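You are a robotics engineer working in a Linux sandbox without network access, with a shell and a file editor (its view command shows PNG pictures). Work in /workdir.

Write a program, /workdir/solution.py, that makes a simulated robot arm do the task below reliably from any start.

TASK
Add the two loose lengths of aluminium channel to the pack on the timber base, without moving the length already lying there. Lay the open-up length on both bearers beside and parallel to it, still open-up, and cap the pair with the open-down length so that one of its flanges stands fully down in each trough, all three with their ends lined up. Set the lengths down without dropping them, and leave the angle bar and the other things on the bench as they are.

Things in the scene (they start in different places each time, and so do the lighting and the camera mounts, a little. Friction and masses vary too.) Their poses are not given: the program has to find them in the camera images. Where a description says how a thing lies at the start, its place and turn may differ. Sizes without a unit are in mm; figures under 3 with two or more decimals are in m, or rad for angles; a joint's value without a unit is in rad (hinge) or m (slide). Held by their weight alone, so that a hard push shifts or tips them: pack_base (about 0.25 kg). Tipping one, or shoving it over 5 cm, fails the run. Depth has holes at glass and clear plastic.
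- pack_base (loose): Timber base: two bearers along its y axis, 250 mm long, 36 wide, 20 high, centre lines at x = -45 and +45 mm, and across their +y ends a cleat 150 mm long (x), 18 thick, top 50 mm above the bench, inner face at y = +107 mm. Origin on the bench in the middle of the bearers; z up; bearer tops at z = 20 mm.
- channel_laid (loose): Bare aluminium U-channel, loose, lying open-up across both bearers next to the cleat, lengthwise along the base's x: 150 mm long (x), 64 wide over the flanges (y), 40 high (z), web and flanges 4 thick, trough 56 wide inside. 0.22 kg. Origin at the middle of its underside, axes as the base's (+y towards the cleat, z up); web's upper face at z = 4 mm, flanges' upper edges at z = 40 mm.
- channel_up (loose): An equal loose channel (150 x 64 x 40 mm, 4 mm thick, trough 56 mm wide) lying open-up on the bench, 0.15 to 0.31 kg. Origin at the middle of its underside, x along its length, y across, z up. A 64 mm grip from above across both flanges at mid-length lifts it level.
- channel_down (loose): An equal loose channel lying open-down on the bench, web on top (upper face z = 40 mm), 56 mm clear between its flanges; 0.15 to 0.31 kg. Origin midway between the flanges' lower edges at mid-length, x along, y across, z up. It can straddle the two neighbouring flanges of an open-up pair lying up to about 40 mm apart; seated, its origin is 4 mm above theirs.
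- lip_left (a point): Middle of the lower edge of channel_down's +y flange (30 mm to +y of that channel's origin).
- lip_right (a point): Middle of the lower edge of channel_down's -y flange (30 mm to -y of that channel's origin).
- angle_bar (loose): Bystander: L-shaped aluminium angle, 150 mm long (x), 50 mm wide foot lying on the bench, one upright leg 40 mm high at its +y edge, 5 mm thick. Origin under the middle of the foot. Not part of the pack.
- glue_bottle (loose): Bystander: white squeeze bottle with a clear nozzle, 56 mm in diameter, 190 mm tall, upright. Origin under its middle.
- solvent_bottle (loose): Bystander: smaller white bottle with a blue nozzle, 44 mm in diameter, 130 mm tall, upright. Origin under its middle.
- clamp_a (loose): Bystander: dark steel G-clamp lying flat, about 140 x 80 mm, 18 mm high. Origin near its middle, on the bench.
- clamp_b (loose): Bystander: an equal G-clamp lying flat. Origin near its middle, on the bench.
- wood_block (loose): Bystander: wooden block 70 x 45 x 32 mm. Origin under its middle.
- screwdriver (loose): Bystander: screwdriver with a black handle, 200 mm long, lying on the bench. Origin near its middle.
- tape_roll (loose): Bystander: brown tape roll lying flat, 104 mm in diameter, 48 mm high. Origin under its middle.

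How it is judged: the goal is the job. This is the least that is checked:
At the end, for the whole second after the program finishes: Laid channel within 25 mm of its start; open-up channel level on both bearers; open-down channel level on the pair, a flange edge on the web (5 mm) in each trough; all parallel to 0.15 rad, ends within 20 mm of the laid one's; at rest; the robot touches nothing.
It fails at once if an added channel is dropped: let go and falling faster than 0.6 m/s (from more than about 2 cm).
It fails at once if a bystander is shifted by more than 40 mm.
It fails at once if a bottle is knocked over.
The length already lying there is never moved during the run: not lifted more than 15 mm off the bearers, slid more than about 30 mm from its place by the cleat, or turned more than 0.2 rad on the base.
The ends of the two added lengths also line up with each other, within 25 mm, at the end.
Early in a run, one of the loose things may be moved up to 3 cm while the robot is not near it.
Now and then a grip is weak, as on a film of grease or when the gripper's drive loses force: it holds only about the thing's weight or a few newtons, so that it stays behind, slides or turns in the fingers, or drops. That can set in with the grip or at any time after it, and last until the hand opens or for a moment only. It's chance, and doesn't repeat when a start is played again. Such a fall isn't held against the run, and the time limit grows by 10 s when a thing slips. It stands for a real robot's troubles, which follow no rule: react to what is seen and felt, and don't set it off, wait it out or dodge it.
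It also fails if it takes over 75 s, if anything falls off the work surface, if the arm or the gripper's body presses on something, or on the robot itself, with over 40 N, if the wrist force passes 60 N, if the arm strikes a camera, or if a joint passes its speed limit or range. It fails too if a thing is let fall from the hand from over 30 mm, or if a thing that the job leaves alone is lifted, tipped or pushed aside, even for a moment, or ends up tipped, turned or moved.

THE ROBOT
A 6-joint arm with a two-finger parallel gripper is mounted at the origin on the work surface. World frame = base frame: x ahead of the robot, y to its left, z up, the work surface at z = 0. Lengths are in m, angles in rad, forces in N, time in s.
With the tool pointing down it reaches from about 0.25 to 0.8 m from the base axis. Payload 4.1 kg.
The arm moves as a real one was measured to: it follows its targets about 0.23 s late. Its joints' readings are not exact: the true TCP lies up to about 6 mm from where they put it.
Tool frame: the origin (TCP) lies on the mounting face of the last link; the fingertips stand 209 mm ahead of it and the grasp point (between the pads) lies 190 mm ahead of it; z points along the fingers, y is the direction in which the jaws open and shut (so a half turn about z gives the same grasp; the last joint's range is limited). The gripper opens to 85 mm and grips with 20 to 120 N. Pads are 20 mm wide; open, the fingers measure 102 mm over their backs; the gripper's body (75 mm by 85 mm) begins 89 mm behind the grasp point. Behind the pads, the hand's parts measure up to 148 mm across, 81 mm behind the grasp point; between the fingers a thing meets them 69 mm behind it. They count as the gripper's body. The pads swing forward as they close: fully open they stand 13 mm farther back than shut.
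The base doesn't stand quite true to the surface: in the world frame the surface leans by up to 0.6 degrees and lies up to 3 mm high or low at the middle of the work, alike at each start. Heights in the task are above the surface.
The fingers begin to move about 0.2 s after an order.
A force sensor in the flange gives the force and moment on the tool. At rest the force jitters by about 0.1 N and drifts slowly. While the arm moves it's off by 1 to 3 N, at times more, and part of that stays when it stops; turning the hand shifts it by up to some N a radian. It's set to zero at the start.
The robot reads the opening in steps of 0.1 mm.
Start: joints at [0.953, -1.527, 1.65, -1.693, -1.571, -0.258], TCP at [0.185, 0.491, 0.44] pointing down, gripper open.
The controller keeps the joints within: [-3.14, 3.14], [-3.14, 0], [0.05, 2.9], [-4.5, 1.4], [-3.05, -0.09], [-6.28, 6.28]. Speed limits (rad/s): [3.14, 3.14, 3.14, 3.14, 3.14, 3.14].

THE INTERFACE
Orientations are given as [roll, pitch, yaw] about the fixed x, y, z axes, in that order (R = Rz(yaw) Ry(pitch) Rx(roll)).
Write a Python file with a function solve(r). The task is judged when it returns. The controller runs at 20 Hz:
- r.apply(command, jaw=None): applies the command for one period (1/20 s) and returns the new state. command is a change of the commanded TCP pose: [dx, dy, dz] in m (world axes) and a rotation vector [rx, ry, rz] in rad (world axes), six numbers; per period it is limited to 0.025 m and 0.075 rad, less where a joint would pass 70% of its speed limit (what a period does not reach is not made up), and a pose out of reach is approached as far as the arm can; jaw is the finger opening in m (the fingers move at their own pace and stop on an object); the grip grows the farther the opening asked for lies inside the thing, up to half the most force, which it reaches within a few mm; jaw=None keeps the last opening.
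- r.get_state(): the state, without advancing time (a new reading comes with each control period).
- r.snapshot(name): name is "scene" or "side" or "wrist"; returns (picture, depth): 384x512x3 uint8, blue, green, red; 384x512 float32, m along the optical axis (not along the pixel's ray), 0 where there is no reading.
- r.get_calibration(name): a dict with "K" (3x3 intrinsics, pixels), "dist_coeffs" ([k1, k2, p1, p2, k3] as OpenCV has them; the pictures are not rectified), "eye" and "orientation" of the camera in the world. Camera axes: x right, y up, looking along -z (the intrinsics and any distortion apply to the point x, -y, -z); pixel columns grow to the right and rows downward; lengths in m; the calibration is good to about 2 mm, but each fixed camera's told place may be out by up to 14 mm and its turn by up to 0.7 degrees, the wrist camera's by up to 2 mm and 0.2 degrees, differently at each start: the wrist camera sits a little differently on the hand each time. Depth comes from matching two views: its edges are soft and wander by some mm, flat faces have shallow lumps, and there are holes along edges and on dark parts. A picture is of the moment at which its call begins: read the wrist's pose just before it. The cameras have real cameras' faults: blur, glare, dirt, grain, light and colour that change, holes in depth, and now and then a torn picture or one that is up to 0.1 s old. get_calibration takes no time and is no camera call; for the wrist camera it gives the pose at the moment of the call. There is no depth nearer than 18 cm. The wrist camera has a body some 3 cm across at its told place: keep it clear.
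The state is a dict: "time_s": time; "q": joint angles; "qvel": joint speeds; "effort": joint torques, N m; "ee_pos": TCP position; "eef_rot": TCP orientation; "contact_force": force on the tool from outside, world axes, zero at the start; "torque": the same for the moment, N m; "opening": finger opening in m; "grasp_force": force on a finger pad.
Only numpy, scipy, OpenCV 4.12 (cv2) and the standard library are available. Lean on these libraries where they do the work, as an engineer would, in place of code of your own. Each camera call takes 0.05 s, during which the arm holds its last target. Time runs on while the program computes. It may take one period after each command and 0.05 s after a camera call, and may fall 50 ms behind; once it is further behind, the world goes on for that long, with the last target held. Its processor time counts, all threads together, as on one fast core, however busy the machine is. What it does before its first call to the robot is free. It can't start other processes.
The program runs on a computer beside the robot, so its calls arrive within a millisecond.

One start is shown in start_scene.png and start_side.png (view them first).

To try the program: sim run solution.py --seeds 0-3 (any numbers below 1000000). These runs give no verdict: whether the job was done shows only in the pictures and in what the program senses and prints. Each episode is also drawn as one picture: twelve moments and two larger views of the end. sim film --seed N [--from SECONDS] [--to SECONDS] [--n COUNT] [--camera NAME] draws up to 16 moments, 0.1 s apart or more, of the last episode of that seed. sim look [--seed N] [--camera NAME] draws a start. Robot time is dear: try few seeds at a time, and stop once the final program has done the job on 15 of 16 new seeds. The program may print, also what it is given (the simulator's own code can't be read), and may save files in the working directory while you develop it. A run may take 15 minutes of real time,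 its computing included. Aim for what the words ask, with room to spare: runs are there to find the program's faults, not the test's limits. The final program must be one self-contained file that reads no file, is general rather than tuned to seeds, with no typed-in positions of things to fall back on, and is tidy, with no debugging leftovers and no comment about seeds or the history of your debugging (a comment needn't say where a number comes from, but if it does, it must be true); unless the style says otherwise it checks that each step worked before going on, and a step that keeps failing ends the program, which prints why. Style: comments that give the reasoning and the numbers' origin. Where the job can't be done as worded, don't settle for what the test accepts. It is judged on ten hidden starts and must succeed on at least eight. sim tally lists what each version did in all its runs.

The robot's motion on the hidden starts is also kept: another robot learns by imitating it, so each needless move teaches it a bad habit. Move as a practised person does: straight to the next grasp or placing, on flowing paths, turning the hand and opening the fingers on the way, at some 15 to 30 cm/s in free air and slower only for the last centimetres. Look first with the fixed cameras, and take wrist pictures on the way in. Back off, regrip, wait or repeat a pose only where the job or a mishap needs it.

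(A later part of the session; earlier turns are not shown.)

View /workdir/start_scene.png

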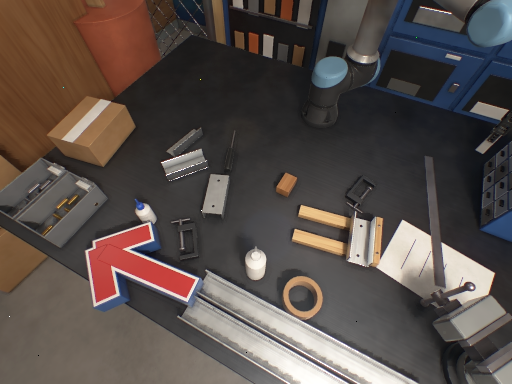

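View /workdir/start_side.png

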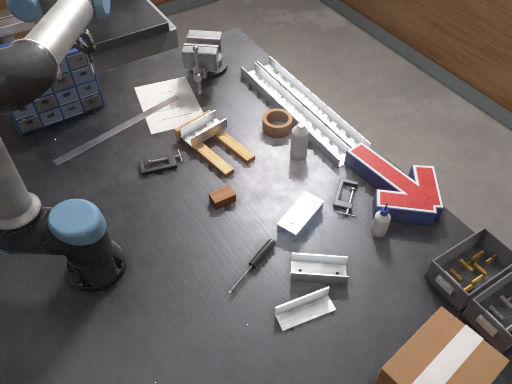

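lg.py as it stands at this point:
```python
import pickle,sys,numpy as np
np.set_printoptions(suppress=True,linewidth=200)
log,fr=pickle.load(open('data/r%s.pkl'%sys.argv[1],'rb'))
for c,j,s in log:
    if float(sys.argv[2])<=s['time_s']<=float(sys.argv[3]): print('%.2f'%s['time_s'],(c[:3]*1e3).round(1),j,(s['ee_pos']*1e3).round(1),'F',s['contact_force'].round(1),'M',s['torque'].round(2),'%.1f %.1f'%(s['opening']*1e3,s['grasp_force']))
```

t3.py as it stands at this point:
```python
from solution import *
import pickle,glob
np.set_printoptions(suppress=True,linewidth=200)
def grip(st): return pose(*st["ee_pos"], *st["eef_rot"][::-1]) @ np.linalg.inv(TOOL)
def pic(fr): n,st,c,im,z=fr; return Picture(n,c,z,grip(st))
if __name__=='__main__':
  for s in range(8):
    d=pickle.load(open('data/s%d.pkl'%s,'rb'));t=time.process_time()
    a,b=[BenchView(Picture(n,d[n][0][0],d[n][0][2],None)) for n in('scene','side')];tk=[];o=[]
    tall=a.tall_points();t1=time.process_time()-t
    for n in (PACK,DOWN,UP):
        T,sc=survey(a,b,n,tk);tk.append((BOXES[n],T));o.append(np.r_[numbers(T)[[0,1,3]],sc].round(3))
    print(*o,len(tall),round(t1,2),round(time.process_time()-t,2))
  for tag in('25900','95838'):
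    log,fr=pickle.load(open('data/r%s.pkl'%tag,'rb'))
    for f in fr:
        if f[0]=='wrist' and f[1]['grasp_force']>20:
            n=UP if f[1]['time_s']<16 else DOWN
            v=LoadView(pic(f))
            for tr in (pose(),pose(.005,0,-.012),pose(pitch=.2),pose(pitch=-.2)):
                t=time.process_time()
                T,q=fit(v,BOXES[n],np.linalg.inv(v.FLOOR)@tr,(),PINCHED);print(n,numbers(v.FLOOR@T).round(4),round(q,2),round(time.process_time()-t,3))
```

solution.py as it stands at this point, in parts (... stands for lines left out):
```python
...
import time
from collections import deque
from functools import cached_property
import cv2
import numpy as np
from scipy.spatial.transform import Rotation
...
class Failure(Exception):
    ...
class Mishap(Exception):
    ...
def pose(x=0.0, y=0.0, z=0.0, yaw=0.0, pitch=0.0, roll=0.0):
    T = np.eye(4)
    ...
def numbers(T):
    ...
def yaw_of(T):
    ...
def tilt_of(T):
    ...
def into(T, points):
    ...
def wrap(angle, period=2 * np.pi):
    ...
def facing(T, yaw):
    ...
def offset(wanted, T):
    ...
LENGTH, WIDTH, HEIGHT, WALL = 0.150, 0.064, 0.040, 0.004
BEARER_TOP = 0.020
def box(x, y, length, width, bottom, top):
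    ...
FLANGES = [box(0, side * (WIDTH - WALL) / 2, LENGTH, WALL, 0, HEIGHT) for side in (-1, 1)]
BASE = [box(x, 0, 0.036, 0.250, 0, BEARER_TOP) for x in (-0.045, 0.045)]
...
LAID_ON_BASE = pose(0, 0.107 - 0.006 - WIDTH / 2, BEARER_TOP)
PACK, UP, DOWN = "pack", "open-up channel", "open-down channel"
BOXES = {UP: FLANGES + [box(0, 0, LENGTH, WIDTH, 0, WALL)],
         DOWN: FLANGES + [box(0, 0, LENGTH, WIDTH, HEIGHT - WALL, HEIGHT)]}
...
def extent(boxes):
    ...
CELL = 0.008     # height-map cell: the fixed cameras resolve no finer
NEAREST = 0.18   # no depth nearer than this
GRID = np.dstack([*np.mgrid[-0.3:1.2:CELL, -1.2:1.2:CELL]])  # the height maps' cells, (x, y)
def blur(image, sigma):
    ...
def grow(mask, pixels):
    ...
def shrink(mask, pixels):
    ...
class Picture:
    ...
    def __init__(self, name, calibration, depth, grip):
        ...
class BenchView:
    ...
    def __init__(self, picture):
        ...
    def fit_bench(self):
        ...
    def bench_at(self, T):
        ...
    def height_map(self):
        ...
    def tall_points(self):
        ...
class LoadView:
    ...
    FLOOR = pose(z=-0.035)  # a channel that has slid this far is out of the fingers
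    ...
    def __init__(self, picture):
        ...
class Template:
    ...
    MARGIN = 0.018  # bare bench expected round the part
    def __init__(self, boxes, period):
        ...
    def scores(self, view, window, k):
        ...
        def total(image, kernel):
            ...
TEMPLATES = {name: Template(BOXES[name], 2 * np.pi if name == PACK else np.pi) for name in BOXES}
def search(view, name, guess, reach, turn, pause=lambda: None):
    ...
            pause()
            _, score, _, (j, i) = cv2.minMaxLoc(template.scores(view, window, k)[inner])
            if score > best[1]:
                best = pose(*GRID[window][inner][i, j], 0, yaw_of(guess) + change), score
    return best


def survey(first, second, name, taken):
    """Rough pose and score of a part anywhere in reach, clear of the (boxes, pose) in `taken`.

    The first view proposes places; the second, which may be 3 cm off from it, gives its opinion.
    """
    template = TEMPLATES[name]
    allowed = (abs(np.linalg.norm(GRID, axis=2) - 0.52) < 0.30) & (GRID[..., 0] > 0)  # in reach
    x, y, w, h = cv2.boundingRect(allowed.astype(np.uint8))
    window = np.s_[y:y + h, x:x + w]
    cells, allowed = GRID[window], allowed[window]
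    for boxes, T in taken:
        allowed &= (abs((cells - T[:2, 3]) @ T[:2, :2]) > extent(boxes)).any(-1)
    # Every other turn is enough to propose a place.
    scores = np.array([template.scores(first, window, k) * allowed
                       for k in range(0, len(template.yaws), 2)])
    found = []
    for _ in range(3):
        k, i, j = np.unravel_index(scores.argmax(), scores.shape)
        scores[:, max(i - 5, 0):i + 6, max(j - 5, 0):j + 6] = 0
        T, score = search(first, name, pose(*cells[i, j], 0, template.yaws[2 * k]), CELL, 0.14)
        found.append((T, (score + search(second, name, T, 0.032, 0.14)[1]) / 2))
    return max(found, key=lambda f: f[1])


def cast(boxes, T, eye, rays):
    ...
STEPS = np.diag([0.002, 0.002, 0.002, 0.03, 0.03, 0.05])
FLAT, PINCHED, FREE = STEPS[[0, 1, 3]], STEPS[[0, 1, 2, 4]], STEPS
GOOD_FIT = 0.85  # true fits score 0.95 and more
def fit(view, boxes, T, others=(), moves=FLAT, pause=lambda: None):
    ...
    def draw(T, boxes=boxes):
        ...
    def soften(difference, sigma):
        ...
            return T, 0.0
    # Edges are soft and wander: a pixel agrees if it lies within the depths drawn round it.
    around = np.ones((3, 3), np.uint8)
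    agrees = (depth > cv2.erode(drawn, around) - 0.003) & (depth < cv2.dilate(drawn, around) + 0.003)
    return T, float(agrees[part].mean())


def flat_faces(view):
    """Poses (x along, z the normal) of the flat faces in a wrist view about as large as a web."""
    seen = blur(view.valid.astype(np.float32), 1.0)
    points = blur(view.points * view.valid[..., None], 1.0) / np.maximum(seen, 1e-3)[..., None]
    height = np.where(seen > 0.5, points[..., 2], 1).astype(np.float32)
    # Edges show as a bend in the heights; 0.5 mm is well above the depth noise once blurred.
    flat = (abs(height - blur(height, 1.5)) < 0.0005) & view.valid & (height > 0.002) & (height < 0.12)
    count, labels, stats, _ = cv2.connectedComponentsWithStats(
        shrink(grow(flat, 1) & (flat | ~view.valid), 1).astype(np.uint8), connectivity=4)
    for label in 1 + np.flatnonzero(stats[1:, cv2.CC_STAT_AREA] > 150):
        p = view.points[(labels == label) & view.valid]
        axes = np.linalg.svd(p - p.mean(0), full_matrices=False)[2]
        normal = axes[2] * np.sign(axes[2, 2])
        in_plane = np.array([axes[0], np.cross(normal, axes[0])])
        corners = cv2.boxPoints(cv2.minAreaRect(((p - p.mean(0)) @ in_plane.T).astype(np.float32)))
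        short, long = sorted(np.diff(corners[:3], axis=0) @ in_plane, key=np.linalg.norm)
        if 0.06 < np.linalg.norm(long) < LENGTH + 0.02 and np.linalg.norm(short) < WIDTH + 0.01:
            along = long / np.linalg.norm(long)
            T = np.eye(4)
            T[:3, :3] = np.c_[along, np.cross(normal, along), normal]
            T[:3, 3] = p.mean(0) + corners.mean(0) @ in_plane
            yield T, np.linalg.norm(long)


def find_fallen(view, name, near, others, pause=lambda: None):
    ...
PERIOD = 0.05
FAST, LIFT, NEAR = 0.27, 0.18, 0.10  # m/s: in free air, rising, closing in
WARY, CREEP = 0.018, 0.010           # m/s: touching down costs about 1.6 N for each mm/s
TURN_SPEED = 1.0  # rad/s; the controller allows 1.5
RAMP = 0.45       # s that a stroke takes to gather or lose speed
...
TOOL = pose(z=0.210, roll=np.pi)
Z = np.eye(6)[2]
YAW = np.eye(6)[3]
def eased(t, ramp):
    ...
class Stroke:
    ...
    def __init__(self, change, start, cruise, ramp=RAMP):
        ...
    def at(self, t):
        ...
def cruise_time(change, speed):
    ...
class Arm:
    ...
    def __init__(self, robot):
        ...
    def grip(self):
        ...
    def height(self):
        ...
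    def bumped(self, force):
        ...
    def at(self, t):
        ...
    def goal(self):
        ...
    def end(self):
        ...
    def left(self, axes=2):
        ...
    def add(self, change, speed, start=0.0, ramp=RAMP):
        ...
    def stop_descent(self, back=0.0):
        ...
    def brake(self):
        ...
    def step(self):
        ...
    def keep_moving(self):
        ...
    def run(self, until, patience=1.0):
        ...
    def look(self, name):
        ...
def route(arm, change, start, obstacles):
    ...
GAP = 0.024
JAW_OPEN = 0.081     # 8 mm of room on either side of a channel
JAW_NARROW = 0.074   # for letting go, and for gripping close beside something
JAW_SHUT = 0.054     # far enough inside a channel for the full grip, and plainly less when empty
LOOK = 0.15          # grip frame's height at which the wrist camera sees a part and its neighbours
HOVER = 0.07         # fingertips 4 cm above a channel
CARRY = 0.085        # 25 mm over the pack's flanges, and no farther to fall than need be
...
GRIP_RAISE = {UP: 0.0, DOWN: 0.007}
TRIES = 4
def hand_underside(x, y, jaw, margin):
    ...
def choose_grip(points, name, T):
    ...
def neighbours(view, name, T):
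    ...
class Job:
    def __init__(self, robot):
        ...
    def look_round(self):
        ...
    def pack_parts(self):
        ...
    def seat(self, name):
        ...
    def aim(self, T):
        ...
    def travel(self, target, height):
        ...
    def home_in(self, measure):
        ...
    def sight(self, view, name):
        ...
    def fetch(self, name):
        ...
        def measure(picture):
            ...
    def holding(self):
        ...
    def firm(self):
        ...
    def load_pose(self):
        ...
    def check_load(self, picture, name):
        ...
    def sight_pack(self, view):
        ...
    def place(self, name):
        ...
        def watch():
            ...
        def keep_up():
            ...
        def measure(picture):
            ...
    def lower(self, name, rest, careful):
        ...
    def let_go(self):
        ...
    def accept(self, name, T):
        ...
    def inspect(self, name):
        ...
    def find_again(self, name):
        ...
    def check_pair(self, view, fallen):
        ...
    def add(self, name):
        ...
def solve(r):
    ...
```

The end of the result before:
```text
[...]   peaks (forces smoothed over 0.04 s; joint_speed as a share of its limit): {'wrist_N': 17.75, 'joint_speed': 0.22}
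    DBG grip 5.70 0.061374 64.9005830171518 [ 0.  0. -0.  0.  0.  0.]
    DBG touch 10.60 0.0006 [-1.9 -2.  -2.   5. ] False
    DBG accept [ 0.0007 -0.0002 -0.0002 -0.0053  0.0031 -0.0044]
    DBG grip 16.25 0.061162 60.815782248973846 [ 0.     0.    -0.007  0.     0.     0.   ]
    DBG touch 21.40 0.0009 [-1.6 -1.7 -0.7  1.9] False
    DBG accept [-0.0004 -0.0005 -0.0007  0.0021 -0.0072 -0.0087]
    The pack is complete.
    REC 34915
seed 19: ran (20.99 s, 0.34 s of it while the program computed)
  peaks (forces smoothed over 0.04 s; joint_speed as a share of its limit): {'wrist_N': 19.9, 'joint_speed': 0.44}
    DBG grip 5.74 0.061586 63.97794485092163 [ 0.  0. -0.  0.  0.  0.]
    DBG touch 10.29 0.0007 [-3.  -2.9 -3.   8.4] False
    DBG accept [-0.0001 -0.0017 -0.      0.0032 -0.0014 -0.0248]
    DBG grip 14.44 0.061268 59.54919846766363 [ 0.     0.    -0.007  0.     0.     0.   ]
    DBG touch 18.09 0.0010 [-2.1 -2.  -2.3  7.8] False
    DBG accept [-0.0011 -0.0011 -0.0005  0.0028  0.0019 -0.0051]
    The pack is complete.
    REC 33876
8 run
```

```bash
cd /workdir; grep -A12 "seed 16: ran" o.txt; grep "DBG open-up" o.txt; python3 lg.py 12940 14.4 20 | awk 'NR<30||NR%4==0'; cat > v6.py <<'E'
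from t3 import *
log,fr=pickle.load(open('data/r%s.pkl'%sys.argv[1],'rb')) if (sys:=__import__('sys')) else 0
rows=[]
for f in fr[:2]:
    v=BenchView(pic(f));h,s=v.height_map;w=np.s_[50:160,70:230]
    c=cv2.applyColorMap(np.uint8(h[w]/.07*255),cv2.COLORMAP_TURBO)*s[w][...,None]
    rows.append(np.hstack([cv2.resize(f[3],(733,550)),cv2.resize(np.uint8(c),None,fx=5,fy=5,interpolation=0)]))
cv2.imwrite('pics/v.png',np.vstack(rows))
E
python3 v6.py 14613
```

View /workdir/pics/v.png

```text
seed 16: ran (15.9 s, 0.4 s of it while the program computed)
  peaks (forces smoothed over 0.04 s; joint_speed as a share of its limit): {'wrist_N': 1.35, 'joint_speed': 0.52}
  printed:
    DBG pack [0.548 0.24  0.    0.131 0.    0.   ] 0.87
    DBG open-down channel [ 0.428 -0.392  0.     2.225  0.     0.   ] 0.88
    DBG open-up channel [0.82  0.08  0.    1.571 0.    0.   ] 0.56
    DBG  sight score 0.56 q 0.97
    Mishap: there is no room for the fingers beside the open-up channel.
    DBG at 3.55
    DBG found [ 0.813  0.065 -0.002  1.535 -0.008  0.027]
    DBG accept [ 0.253  -0.1749 -0.02    1.3862  0.      0.    ]
    DBG  sight score 0.57 q 0.72
    DBG  sight score 0.53 q 0.74
    DBG open-up channel [ 0.508 -0.384  0.     0.     0.     0.   ] 0.78
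    DBG open-up channel [ 0.524 -0.224  0.     3.011  0.     0.   ] 0.74
    DBG open-up channel [0.46  0.04  0.    2.094 0.    0.   ] 0.77
    DBG open-up channel [ 0.46  -0.328  0.     0.262  0.     0.   ] 0.78
    DBG open-up channel [0.82  0.08  0.    1.571 0.    0.   ] 0.56
    DBG open-up channel [ 0.492 -0.072  0.     1.963  0.     0.   ] 0.77
    DBG open-up channel [ 0.58  -0.264  0.     0.131  0.     0.   ] 0.84
    DBG open-up channel [ 0.404 -0.336  0.     2.749  0.     0.   ] 0.82
14.43 [0. 0. 0.] 0.054 [ 522.7 -249.6  218.2] F [-4.2 -1.5 19.9] M [ 0.71  0.56 -0.  ] 61.1 63.0
14.48 [0.  0.  0.1] 0.054 [ 522.8 -249.7  218.5] F [-2.7 -2.  12.1] M [0.54 0.15 0.04] 61.1 65.0
14.53 [0.  0.  0.7] 0.054 [ 522.8 -249.7  218.5] F [-2.6 -1.5 12.3] M [0.57 0.21 0.04] 61.1 65.0
14.58 [0.  0.  1.7] 0.054 [ 522.8 -249.7  218.5] F [-1.7 -2.5 10.1] M [ 0.39 -0.06  0.05] 61.1 64.9
14.63 [ 0. -0.  3.] 0.054 [ 522.8 -249.6  218.6] F [-0.4 -3.   4.4] M [ 0.14 -0.34 -0.02] 61.1 64.3
14.68 [0.  0.  4.5] 0.054 [ 522.6 -249.6  218.8] F [-1.7 -2.3 -2.2] M [ 0.12 -0.04  0.01] 61.0 65.2
14.73 [0. 0. 6.] 0.054 [ 522.5 -249.5  219.6] F [-2.  -1.5 -2.8] M [ 0.11 -0.02  0.01] 61.0 65.2
14.78 [0.  0.  7.3] 0.054 [ 522.5 -249.5  221.6] F [-0.8 -2.3 -3.3] M [ 0.02 -0.22  0.  ] 61.0 65.3
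14.83 [ 0.  -0.   8.3] 0.054 [ 522.5 -249.5  224.7] F [-1.5 -1.9 -3.3] M [ 0.08 -0.05  0.01] 61.0 65.0
14.88 [0.  0.  8.9] 0.054 [ 522.6 -249.5  229. ] F [-1.3 -2.2 -2.1] M [ 0.06 -0.05  0.01] 63.2 17.5
14.93 [-0.   0.2  8.8] 0.054 [ 522.6 -249.6  234.5] F [-2.5 -2.2 -4.3] M [ 0.13 -0.   -0.  ] 60.2 74.2
14.98 [-0.   0.1  7.5] 0.054 [ 522.7 -249.6  240.9] F [-1.8 -3.1 -2.7] M [ 0.11 -0.04 -0.  ] 60.2 74.2
15.03 [-0.   0.1  5.6] 0.054 [ 522.8 -249.6  248. ] F [-1.4 -3.1 -2.9] M [ 0.08 -0.02 -0.01] 60.2 74.2
15.08 [-0.   0.1  3.4] 0.054 [ 522.8 -249.6  255.4] F [-0.8 -2.5 -2.2] M [ 0.1  -0.05  0.  ] 60.2 74.2
15.13 [-0.   0.   1.4] 0.054 [ 522.9 -249.6  262.3] F [-0.9 -2.4 -1.5] M [ 0.11 -0.04 -0.01] 60.2 74.2
15.18 [-0.   0.   0.2] 0.054 [ 522.9 -249.5  268.5] F [-1.6 -2.4 -1.7] M [ 0.09 -0.03 -0.02] 60.2 74.2
15.23 [0. 0. 0.] 0.054 [ 522.8 -249.4  273.4] F [-1.8 -1.7 -1.6] M [ 0.08 -0.05  0.01] 60.2 74.2
15.28 [0. 0. 0.] 0.054 [ 522.8 -249.3  277. ] F [-1.9 -2.1 -1.6] M [ 0.08 -0.05  0.01] 60.2 74.2
15.33 [0. 0. 0.] 0.054 [ 522.7 -249.2  279.6] F [-1.6 -2.8 -2.2] M [ 0.09 -0.03 -0.01] 60.2 74.2
15.38 [0. 0. 0.] 0.054 [ 522.7 -249.2  281.3] F [-1.2 -2.5 -2.3] M [ 0.11 -0.03 -0.02] 60.2 74.2
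15.48 [0. 0. 0.] 0.054 [ 522.6 -249.1  283.2] F [-1.5 -2.5 -2.6] M [ 0.09 -0.04  0.01] 60.2 74.2
15.53 [ 0. -0.  0.] 0.054 [ 522.6 -249.1  283.7] F [-1.6 -2.5 -2.5] M [ 0.1  -0.04  0.01] 60.2 74.2
15.58 [ 0. -0.  0.] 0.054 [ 522.6 -249.1  284.1] F [-1.6 -2.1 -2.6] M [ 0.1  -0.04  0.01] 60.2 74.2
15.63 [ 0.  -0.1  0. ] 0.054 [ 522.6 -249.1  284.3] F [-1.5 -2.3 -2.4] M [ 0.11 -0.04  0.01] 60.2 74.2
15.68 [ 0.  -0.1  0. ] 0.054 [ 522.6 -249.1  284.4] F [-1.7 -2.4 -2.7] M [ 0.11 -0.04  0.  ] 60.2 74.2
15.73 [ 0.  -0.1 -0. ] 0.054 [ 522.6 -249.1  284.5] F [-1.6 -2.5 -2.6] M [ 0.11 -0.04  0.  ] 60.2 74.2
15.78 [ 0.  -0.1 -0. ] 0.054 [ 522.5 -249.2  284.6] F [-1.9 -2.4 -2.7] M [ 0.11 -0.04  0.  ] 60.2 74.2
15.83 [ 0.  -0.1 -0.1] 0.054 [ 522.6 -249.2  284.6] F [-1.4 -2.2 -2.7] M [ 0.1  -0.05 -0.  ] 60.2 74.2
15.88 [ 0.  -0.  -0.2] 0.054 [ 522.6 -249.3  284.6] F [-1.7 -2.3 -2.6] M [ 0.11 -0.05  0.  ] 60.2 74.2
16.03 [ 0.   0.  -0.6] 0.054 [ 522.6 -249.4  284.4] F [-2.1 -2.7 -2.3] M [ 0.11 -0.06  0.01] 60.2 74.2
16.23 [ 0.   0.  -0.9] 0.054 [ 522.6 -249.5  282.9] F [-1.9 -2.5 -2.3] M [ 0.11 -0.06 -0.  ] 60.2 74.2
16.43 [ 0.   0.  -0.9] 0.054 [ 522.6 -249.5  279.9] F [-1.2 -2.2 -1.4] M [ 0.13 -0.05 -0.  ] 60.2 74.2
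16.63 [ 0.   0.  -0.9] 0.054 [ 522.6 -249.5  276.4] F [-1.2 -2.7 -1.8] M [ 0.13 -0.05  0.  ] 60.2 74.2
16.83 [ 0.   0.  -0.9] 0.054 [ 522.6 -249.5  272.8] F [-1.6 -2.1 -1.7] M [ 0.11 -0.06  0.01] 60.2 74.2
17.03 [ 0.   0.  -0.9] 0.054 [ 522.6 -249.5  269.2] F [-1.3 -2.  -1.9] M [ 0.1  -0.05 -0.  ] 60.2 74.2
17.23 [ 0.   0.  -0.9] 0.054 [ 522.6 -249.5  265.6] F [-1.7 -2.5 -2.4] M [ 0.12 -0.06  0.  ] 60.2 74.2
17.43 [ 0.   0.  -0.9] 0.054 [ 522.6 -249.5  262. ] F [-1.5 -2.1 -2.6] M [ 0.1  -0.06  0.02] 60.2 74.2
17.63 [ 0.   0.  -0.9] 0.054 [ 522.6 -249.5  258.4] F [-2.2 -2.  -1.9] M [ 0.1  -0.08  0.02] 60.2 74.2
17.83 [ 0.   0.  -0.9] 0.054 [ 522.6 -249.5  254.8] F [-1.7 -2.1 -2.2] M [ 0.11 -0.06  0.02] 60.2 74.2
18.03 [ 0.   0.  -0.9] 0.054 [ 522.6 -249.5  251.2] F [-1.4 -2.2 -2.1] M [ 0.1  -0.06  0.01] 60.2 74.2
18.23 [ 0.   0.  -0.9] 0.054 [ 522.6 -249.5  247.6] F [-1.5 -2.3 -2.3] M [ 0.12 -0.06  0.  ] 60.2 74.2
18.43 [ 0.   0.  -0.9] 0.054 [ 522.6 -249.5  244. ] F [-1.6 -2.3 -1.8] M [ 0.11 -0.05 -0.  ] 60.2 74.2
18.63 [ 0.   0.  -0.9] 0.054 [ 522.6 -249.5  240.4] F [-1.8 -2.2 -1.8] M [ 0.12 -0.06  0.01] 60.2 74.2
18.83 [ 0.   0.  -0.9] 0.054 [ 522.6 -249.5  236.8] F [-1.9 -1.9 -1.8] M [ 0.12 -0.07  0.02] 60.2 74.2
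19.03 [ 0.   0.  -0.9] 0.054 [ 522.6 -249.5  233.2] F [-1.4 -1.9 -2.1] M [ 0.11 -0.05 -0.  ] 60.2 74.2
19.23 [ 0.   0.  -0.9] 0.054 [ 522.6 -249.5  229.6] F [-1.6 -2.1 -2.2] M [ 0.11 -0.06  0.  ] 60.2 74.2
19.43 [ 0.   0.  -0.5] 0.054 [ 522.6 -249.5  226.1] F [-1.6 -2.5 -1.9] M [ 0.12 -0.06  0.  ] 60.2 74.2
19.63 [ 0.   0.  -0.5] 0.054 [ 522.6 -249.5  223.5] F [-1.4 -2.8 -2. ] M [ 0.11 -0.06  0.  ] 60.2 74.2
19.83 [0. 0. 0.] 0.074 [ 522.7 -249.6  222.3] F [-3.7 -0.4 11.9] M [ 0.17  0.45 -0.03] 60.2 75.6
```

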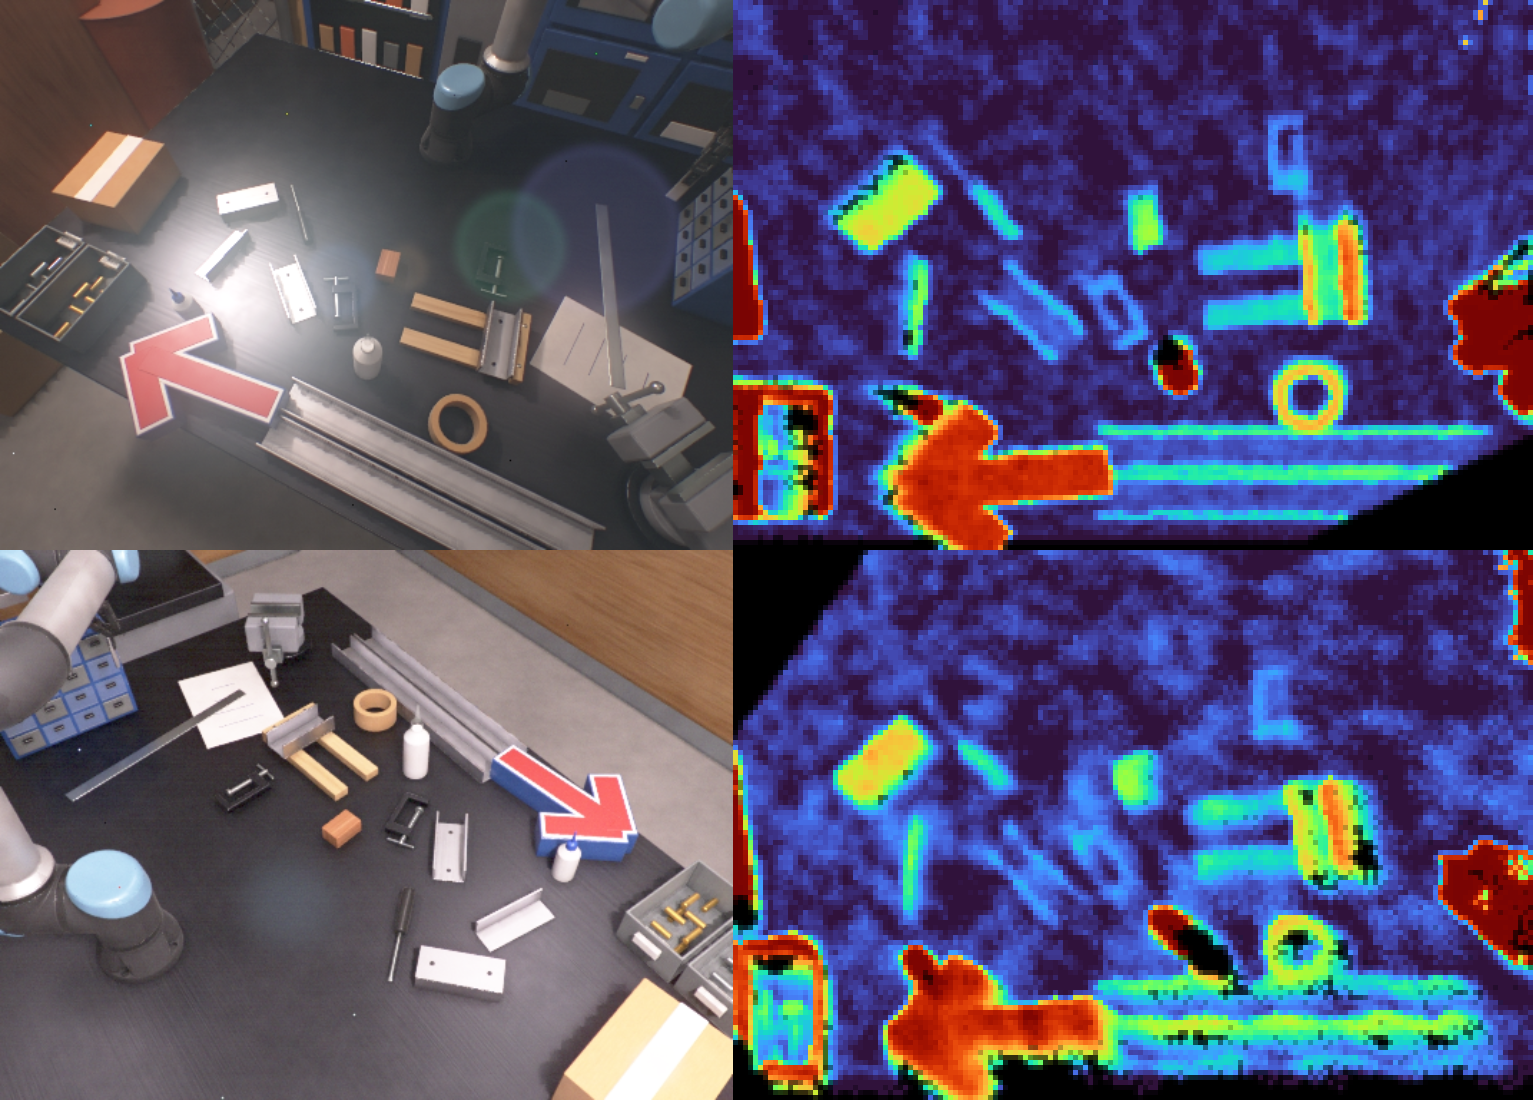

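```bash
cd /workdir; (cat <<'E'
import numpy as np
def solve(r):
    r.snapshot('scene');r.snapshot('side')
E
cat rec.py) > cap2.py; sim run cap2.py --seeds 100-131 | grep -c REC
cat > e4.py <<'E'
exec(open('ed.py').read())
between("def survey(","def cast(","")
rep('''def flat_faces(view):''','''def likeness(view, boxes, T):
    """How like the part at T the view is, the bare bench round it included (1 = the same).

    Drawn from the camera's own place, as flanges seen edge-on nearly vanish in the soft depth.
    """
    region = view.valid & (abs(into(T, view.points)[..., :2]) < extent(boxes) + 0.02).all(-1)
    if region.sum() < 100:
        return 0.0
    x, y, w, h = cv2.boundingRect(region.astype(np.uint8))
    window = np.s_[y:y + h, x:x + w]
    rays, region = view.rays[window].transpose(2, 0, 1), region[window]
    bench = -view.eye[2] / np.minimum(rays[2], -0.1)
    drawn, seen = (blur((bench - depth) * region, sigma)[region] for depth, sigma in
                   ((np.minimum(bench, cast(boxes, T, view.eye, rays)), 1.8), (view.depth[window], 1.0)))
    covariance = np.cov(drawn, seen)
    return float(2 * covariance[0, 1] / (covariance.trace() + 1e-12))


def in_reach(xy):
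    """Where the hand can get at a part, with a little to spare."""
    return (abs(np.linalg.norm(xy, axis=-1) - 0.5) < 0.27) & (xy[..., 0] > 0)


def survey(views, name, taken):
    """Likely places of a part, clear of the (boxes, pose) in `taken`: (score, pose), best first."""
    template, boxes = TEMPLATES[name], BOXES[name]
    allowed = in_reach(GRID)
    x, y, w, h = cv2.boundingRect(grow(allowed, template.radius).astype(np.uint8))
    window = np.s_[y:y + h, x:x + w]
    cells, allowed = GRID[window], allowed[window]
    for other, T in taken:
        allowed &= (abs((cells - T[:2, 3]) @ T[:2, :2]) > extent(other)).any(-1)
    found = []
    # The open-up channel is the faintest, so both cameras propose places for it.
    for view in views if name == UP else views[:1]:
        scores = np.array([template.scores(view, window, k) * allowed
                           for k in range(0, len(template.yaws), 2)])
        for _ in range(3 if name == UP else 2):
            k, i, j = np.unravel_index(scores.argmax(), scores.shape)
            scores[:, max(i - 5, 0):i + 6, max(j - 5, 0):j + 6] = 0
            guess = pose(*cells[i, j], 0, template.yaws[2 * k])
            # The two cameras disagree by up to 3 cm, so each finds the part for itself.
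            poses = [fit(v, boxes, search(v, name, guess, 0.032, 0.14)[0])[0] for v in views]
            score = np.mean([likeness(v, boxes, T) for v, T in zip(views, poses)])
            found.append((score, poses[0]))
    return sorted(found, key=lambda f: -f[0])


def flat_faces(view):''')
open('solution.py','w').write(s)
E
python3 e4.py; cat > t7.py <<'E'
from t3 import *
for fn in sorted(glob.glob('data/r*.pkl')):
    log,fr=pickle.load(open(fn,'rb'));t=time.process_time()
    vs=[BenchView(pic(f)) for f in fr[:2]];tk=[];o=[]
    for n in (PACK,DOWN,UP):
        F=survey(vs,n,tk);sc,T=F[0];tk.append((BOXES[n],T))
        rest=[s for s,P in F if np.linalg.norm((P-T)[:2,3])>.03]+[0]
        o.append(str(np.r_[numbers(T)[[0,1,3]],sc,rest[0]].round(2)).ljust(34))
    print(fn[6:11],*o,round(time.process_time()-t,2))
E
python3 t7.py
```

```text
32
01579 [ 0.46  0.25 -0.12  0.97  0.64]    [ 0.43 -0.22  2.61  0.99 -0.06]    [ 0.56 -0.09  0.03  0.9   0.  ]    2.33
04806 [ 0.5   0.23 -0.03  0.97  0.65]    [ 0.63 -0.03  2.8   0.98 -0.06]    [ 0.47 -0.32  0.2   0.93  0.  ]    2.18
06335 [ 0.5   0.15 -0.05  0.97  0.01]    [ 0.43 -0.48  0.69  0.98  0.27]    [ 0.44 -0.28  0.35  0.91  0.73]    2.18
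06762 [ 0.46  0.35 -0.09  0.98  0.6 ]    [ 0.52 -0.46  2.08  0.99 -0.03]    [ 0.55 -0.12  0.01  0.93  0.5 ]    2.33
09507 [0.54 0.17 0.26 0.97 0.79]         [ 0.43 -0.34  0.96  0.98 -0.08]    [ 0.56 -0.14  2.09  0.96  0.7 ]    2.08
12940 [ 0.51  0.32 -0.01  0.97  0.82]    [ 0.52 -0.26  2.83  0.99  0.3 ]    [ 0.49 -0.06  1.93  0.95  0.13]    1.69
13325 [ 0.52  0.2  -0.03  0.96  0.78]    [ 0.55 -0.23 -0.02  0.99  0.06]    [ 0.52 -0.37  0.1   0.94  0.59]    2.17
13501 [0.55 0.17 0.13 0.97 0.63]         [ 0.48 -0.33  2.45  0.98  0.19]    [ 0.61 -0.21  2.87  0.95  0.56]    2.19
13564 [ 0.55  0.32  0.19  0.97 -0.05]    [ 0.44 -0.38  1.13  0.98 -0.1 ]    [ 0.59 -0.    2.1   0.92  0.4 ]    2.22
14613 [0.55 0.23 0.11 0.98 0.62]         [ 0.43 -0.39  2.29  0.99 -0.08]    [ 0.6  -0.16  0.85  0.61  0.4 ]    2.25
15450 [ 0.55  0.22 -0.08  0.97  0.47]    [ 0.51 -0.07  3.01  0.98  0.68]    [ 0.56 -0.36  0.02  0.93  0.47]    1.94
17384 [0.5  0.25 0.14 0.97 0.71]         [ 0.51 -0.    2.33  0.99 -0.01]    [ 0.49 -0.4   1.5   0.94  0.38]    1.63
17976 [0.43 0.3  0.17 0.96 0.83]         [ 0.55  0.    0.62  0.99 -0.1 ]    [ 0.6  -0.3   0.24  0.92  0.44]    1.99
18783 [ 0.46  0.17 -0.13  0.97  0.81]    [ 0.62  0.04  2.39  0.97 -0.03]    [ 0.49 -0.09  0.26  0.79  0.36]    1.99
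18862 [ 0.53  0.25 -0.16  0.98  0.12]    [ 0.43 -0.1   0.1   0.99  0.16]    [ 0.45 -0.27  0.31  0.92  0.41]    1.75
19766 [ 0.55  0.2  -0.17  0.97  0.61]    [ 0.39 -0.2   2.97  0.96  0.37]    [ 0.52 -0.06  1.02  0.85  0.38]    1.78
21552 [0.46 0.29 0.11 0.98 0.76]         [ 0.43 -0.24  0.5   0.98 -0.  ]    [ 0.56 -0.16  1.86  0.94  0.54]    1.82
21561 [ 0.55  0.26 -0.09  0.97  0.65]    [ 0.52 -0.07  0.06  0.99 -0.07]    [ 0.52 -0.37  0.12  0.89  0.16]    1.7
23194 [ 0.52  0.32 -0.14  0.97  0.59]    [ 0.48 -0.3   0.12  0.98 -0.04]    [ 0.48 -0.05  0.5   0.88  0.35]    1.93
23911 [0.55 0.28 0.08 0.97 0.48]         [ 0.57 -0.08  0.06  0.99  0.43]    [ 0.52 -0.41  0.41  0.91  0.25]    2.17
24232 [ 0.54  0.14 -0.18  0.96  0.71]    [ 0.47 -0.18  2.35  0.99  0.06]    [ 0.65 -0.24  0.39  0.9   0.12]    2.08
25602 [ 0.57  0.25 -0.01  0.97  0.62]    [ 0.59 -0.23  3.    0.99 -0.04]    [ 0.45 -0.45  0.93  0.85  0.41]    1.84
25801 [0.53 0.26 0.04 0.98 0.02]         [ 0.56 -0.08 -0.05  0.98 -0.02]    [ 0.5  -0.23  0.06  0.87  0.06]    1.49
25900 [ 0.55  0.2  -0.18  0.98  0.59]    [ 0.46 -0.06  1.45  0.98  0.02]    [ 0.6  -0.3   2.24  0.96  0.65]    1.65
26840 [0.55 0.18 0.19 0.98 0.64]         [ 0.48 -0.21  1.86  0.99 -0.06]    [ 0.58 -0.32  0.88  0.77  0.06]    1.52
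28125 [0.52 0.2  0.08 0.95 0.77]         [ 0.54 -0.21  3.01  0.97  0.52]    [ 0.55 -0.08  0.01  0.92  0.43]    1.72
29844 [0.56 0.33 0.13 0.97 0.35]         [ 0.35 -0.33  0.92  0.97  0.33]    [ 0.6  -0.36  2.55  0.95  0.45]    1.71
29886 [ 0.58  0.23 -0.06  0.97  0.46]    [ 0.52 -0.07  0.05  0.98  0.03]    [ 0.53 -0.38  0.05  0.93  0.43]    1.73
30207 [0.55 0.24 0.14 0.97 0.52]         [ 0.67 -0.15  0.69  0.98  0.1 ]    [ 0.57 -0.04  2.19  0.94  0.43]    1.91
30553 [ 0.55  0.19 -0.04  0.97  0.02]    [ 0.57 -0.09 -0.07  0.97 -0.02]    [ 0.55 -0.37 -0.12  0.94  0.05]    1.84
32514 [0.53 0.21 0.04 0.97 0.62]         [ 0.43 -0.39  2.2   0.98  0.44]    [ 0.45 -0.18  2.62  0.96  0.58]    2.09
32564 [0.47 0.28 0.15 0.98 0.79]         [ 0.55 -0.08  0.54  0.97 -0.06]    [ 0.41 -0.24  1.08  0.83  0.7 ]    1.65
33568 [0.48 0.3  0.12 0.98 0.64]         [ 0.56 -0.38  1.76  0.99 -0.1 ]    [0.54 0.02 2.23 0.95 0.76]         1.75
33876 [ 0.54  0.15 -0.16  0.98  0.7 ]    [ 0.45 -0.09  2.31  0.98 -0.08]    [ 0.41 -0.34  2.74  0.95  0.13]    1.69
34915 [ 0.53  0.35 -0.03  0.98  0.63]    [ 0.4  -0.33  1.68  0.97 -0.06]    [ 0.58 -0.26  0.12  0.92  0.27]    1.62
35179 [0.49 0.25 0.18 0.98 0.79]         [ 0.49 -0.28  2.1   0.98 -0.07]    [ 0.48 -0.08  1.05  0.87  0.55]    1.58
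35335 [0.52 0.23 0.01 0.97 0.59]         [ 0.52 -0.4   0.18  0.98 -0.07]    [ 0.58 -0.09 -0.03  0.93  0.37]    1.52
36382 [0.5  0.23 0.2  0.97 0.78]         [ 0.42 -0.19  0.31  0.97 -0.1 ]    [ 0.5  -0.34  0.95  0.84  0.14]    1.64
36543 [0.55 0.24 0.15 0.97 0.58]         [ 0.65 -0.19  1.54  0.98  0.26]    [ 0.44 -0.12  0.23  0.92  0.13]    1.51
36654 [0.54 0.23 0.14 0.98 0.76]         [ 0.57 -0.08  0.19  0.98 -0.08]    [ 0.51 -0.38 -0.02  0.94  0.3 ]    1.49
37991 [ 0.56  0.22 -0.04  0.97  0.74]    [ 0.56 -0.21  0.    0.99 -0.09]    [ 0.51 -0.36 -0.12  0.94  0.65]    1.46
38097 [ 0.55  0.24 -0.08  0.97  0.01]    [ 0.56  0.01  0.04  0.99 -0.07]    [ 0.49 -0.41  0.49  0.87  0.39]    1.57
41881 [ 0.55  0.26 -0.09  0.97  0.06]    [ 0.55 -0.24  0.14  0.98  0.05]    [ 0.53 -0.08  0.05  0.92  0.28]    1.53
49162 [ 0.59  0.25 -0.18  0.97  0.07]    [ 0.48 -0.14 -0.01  0.99 -0.06]    [ 0.45 -0.31  1.5   0.92  0.38]    1.77
92218 [0.44 0.2  0.05 0.98 0.78]         [ 0.63 -0.27  1.97  0.98 -0.04]    [ 0.41 -0.39  1.67  0.93  0.17]    1.5
94501 [0.56 0.2  0.09 0.98 0.78]         [ 0.57 -0.06 -0.04  0.98 -0.01]    [ 0.52 -0.22 -0.16  0.86  0.35]    1.41
95838 [0.52 0.27 0.1  0.97 0.4 ]         [ 0.56 -0.07  1.42  0.98  0.03]    [ 0.45 -0.47  2.35  0.96  0.43]    1.83
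97791 [ 0.51  0.28 -0.11  0.98  0.57]    [ 0.48 -0.45  1.55  0.98  0.6 ]    [ 0.48 -0.28  0.61  0.69  0.28]    2.13
97972 [0.48 0.3  0.19 0.97 0.57]         [ 0.5  -0.33 -0.    0.99  0.02]    [0.46 0.05 2.07 0.93 0.6 ]         2.03
98057 [0.54 0.22 0.14 0.97 0.06]         [ 0.58 -0.04 -0.07  0.98  0.02]    [ 0.53 -0.44  0.54  0.91  0.38]    1.85
98877 [ 0.55  0.2  -0.05  0.97  0.56]    [ 0.52 -0.37  0.08  0.98  0.26]    [ 0.56 -0.23  0.11  0.93  0.54]    1.9
99933 [ 0.48  0.19 -0.01  0.97  0.78]    [ 0.49 -0.08  2.82  0.98  0.37]    [ 0.62 -0.3   1.51  0.92  0.3 ]    1.89
```

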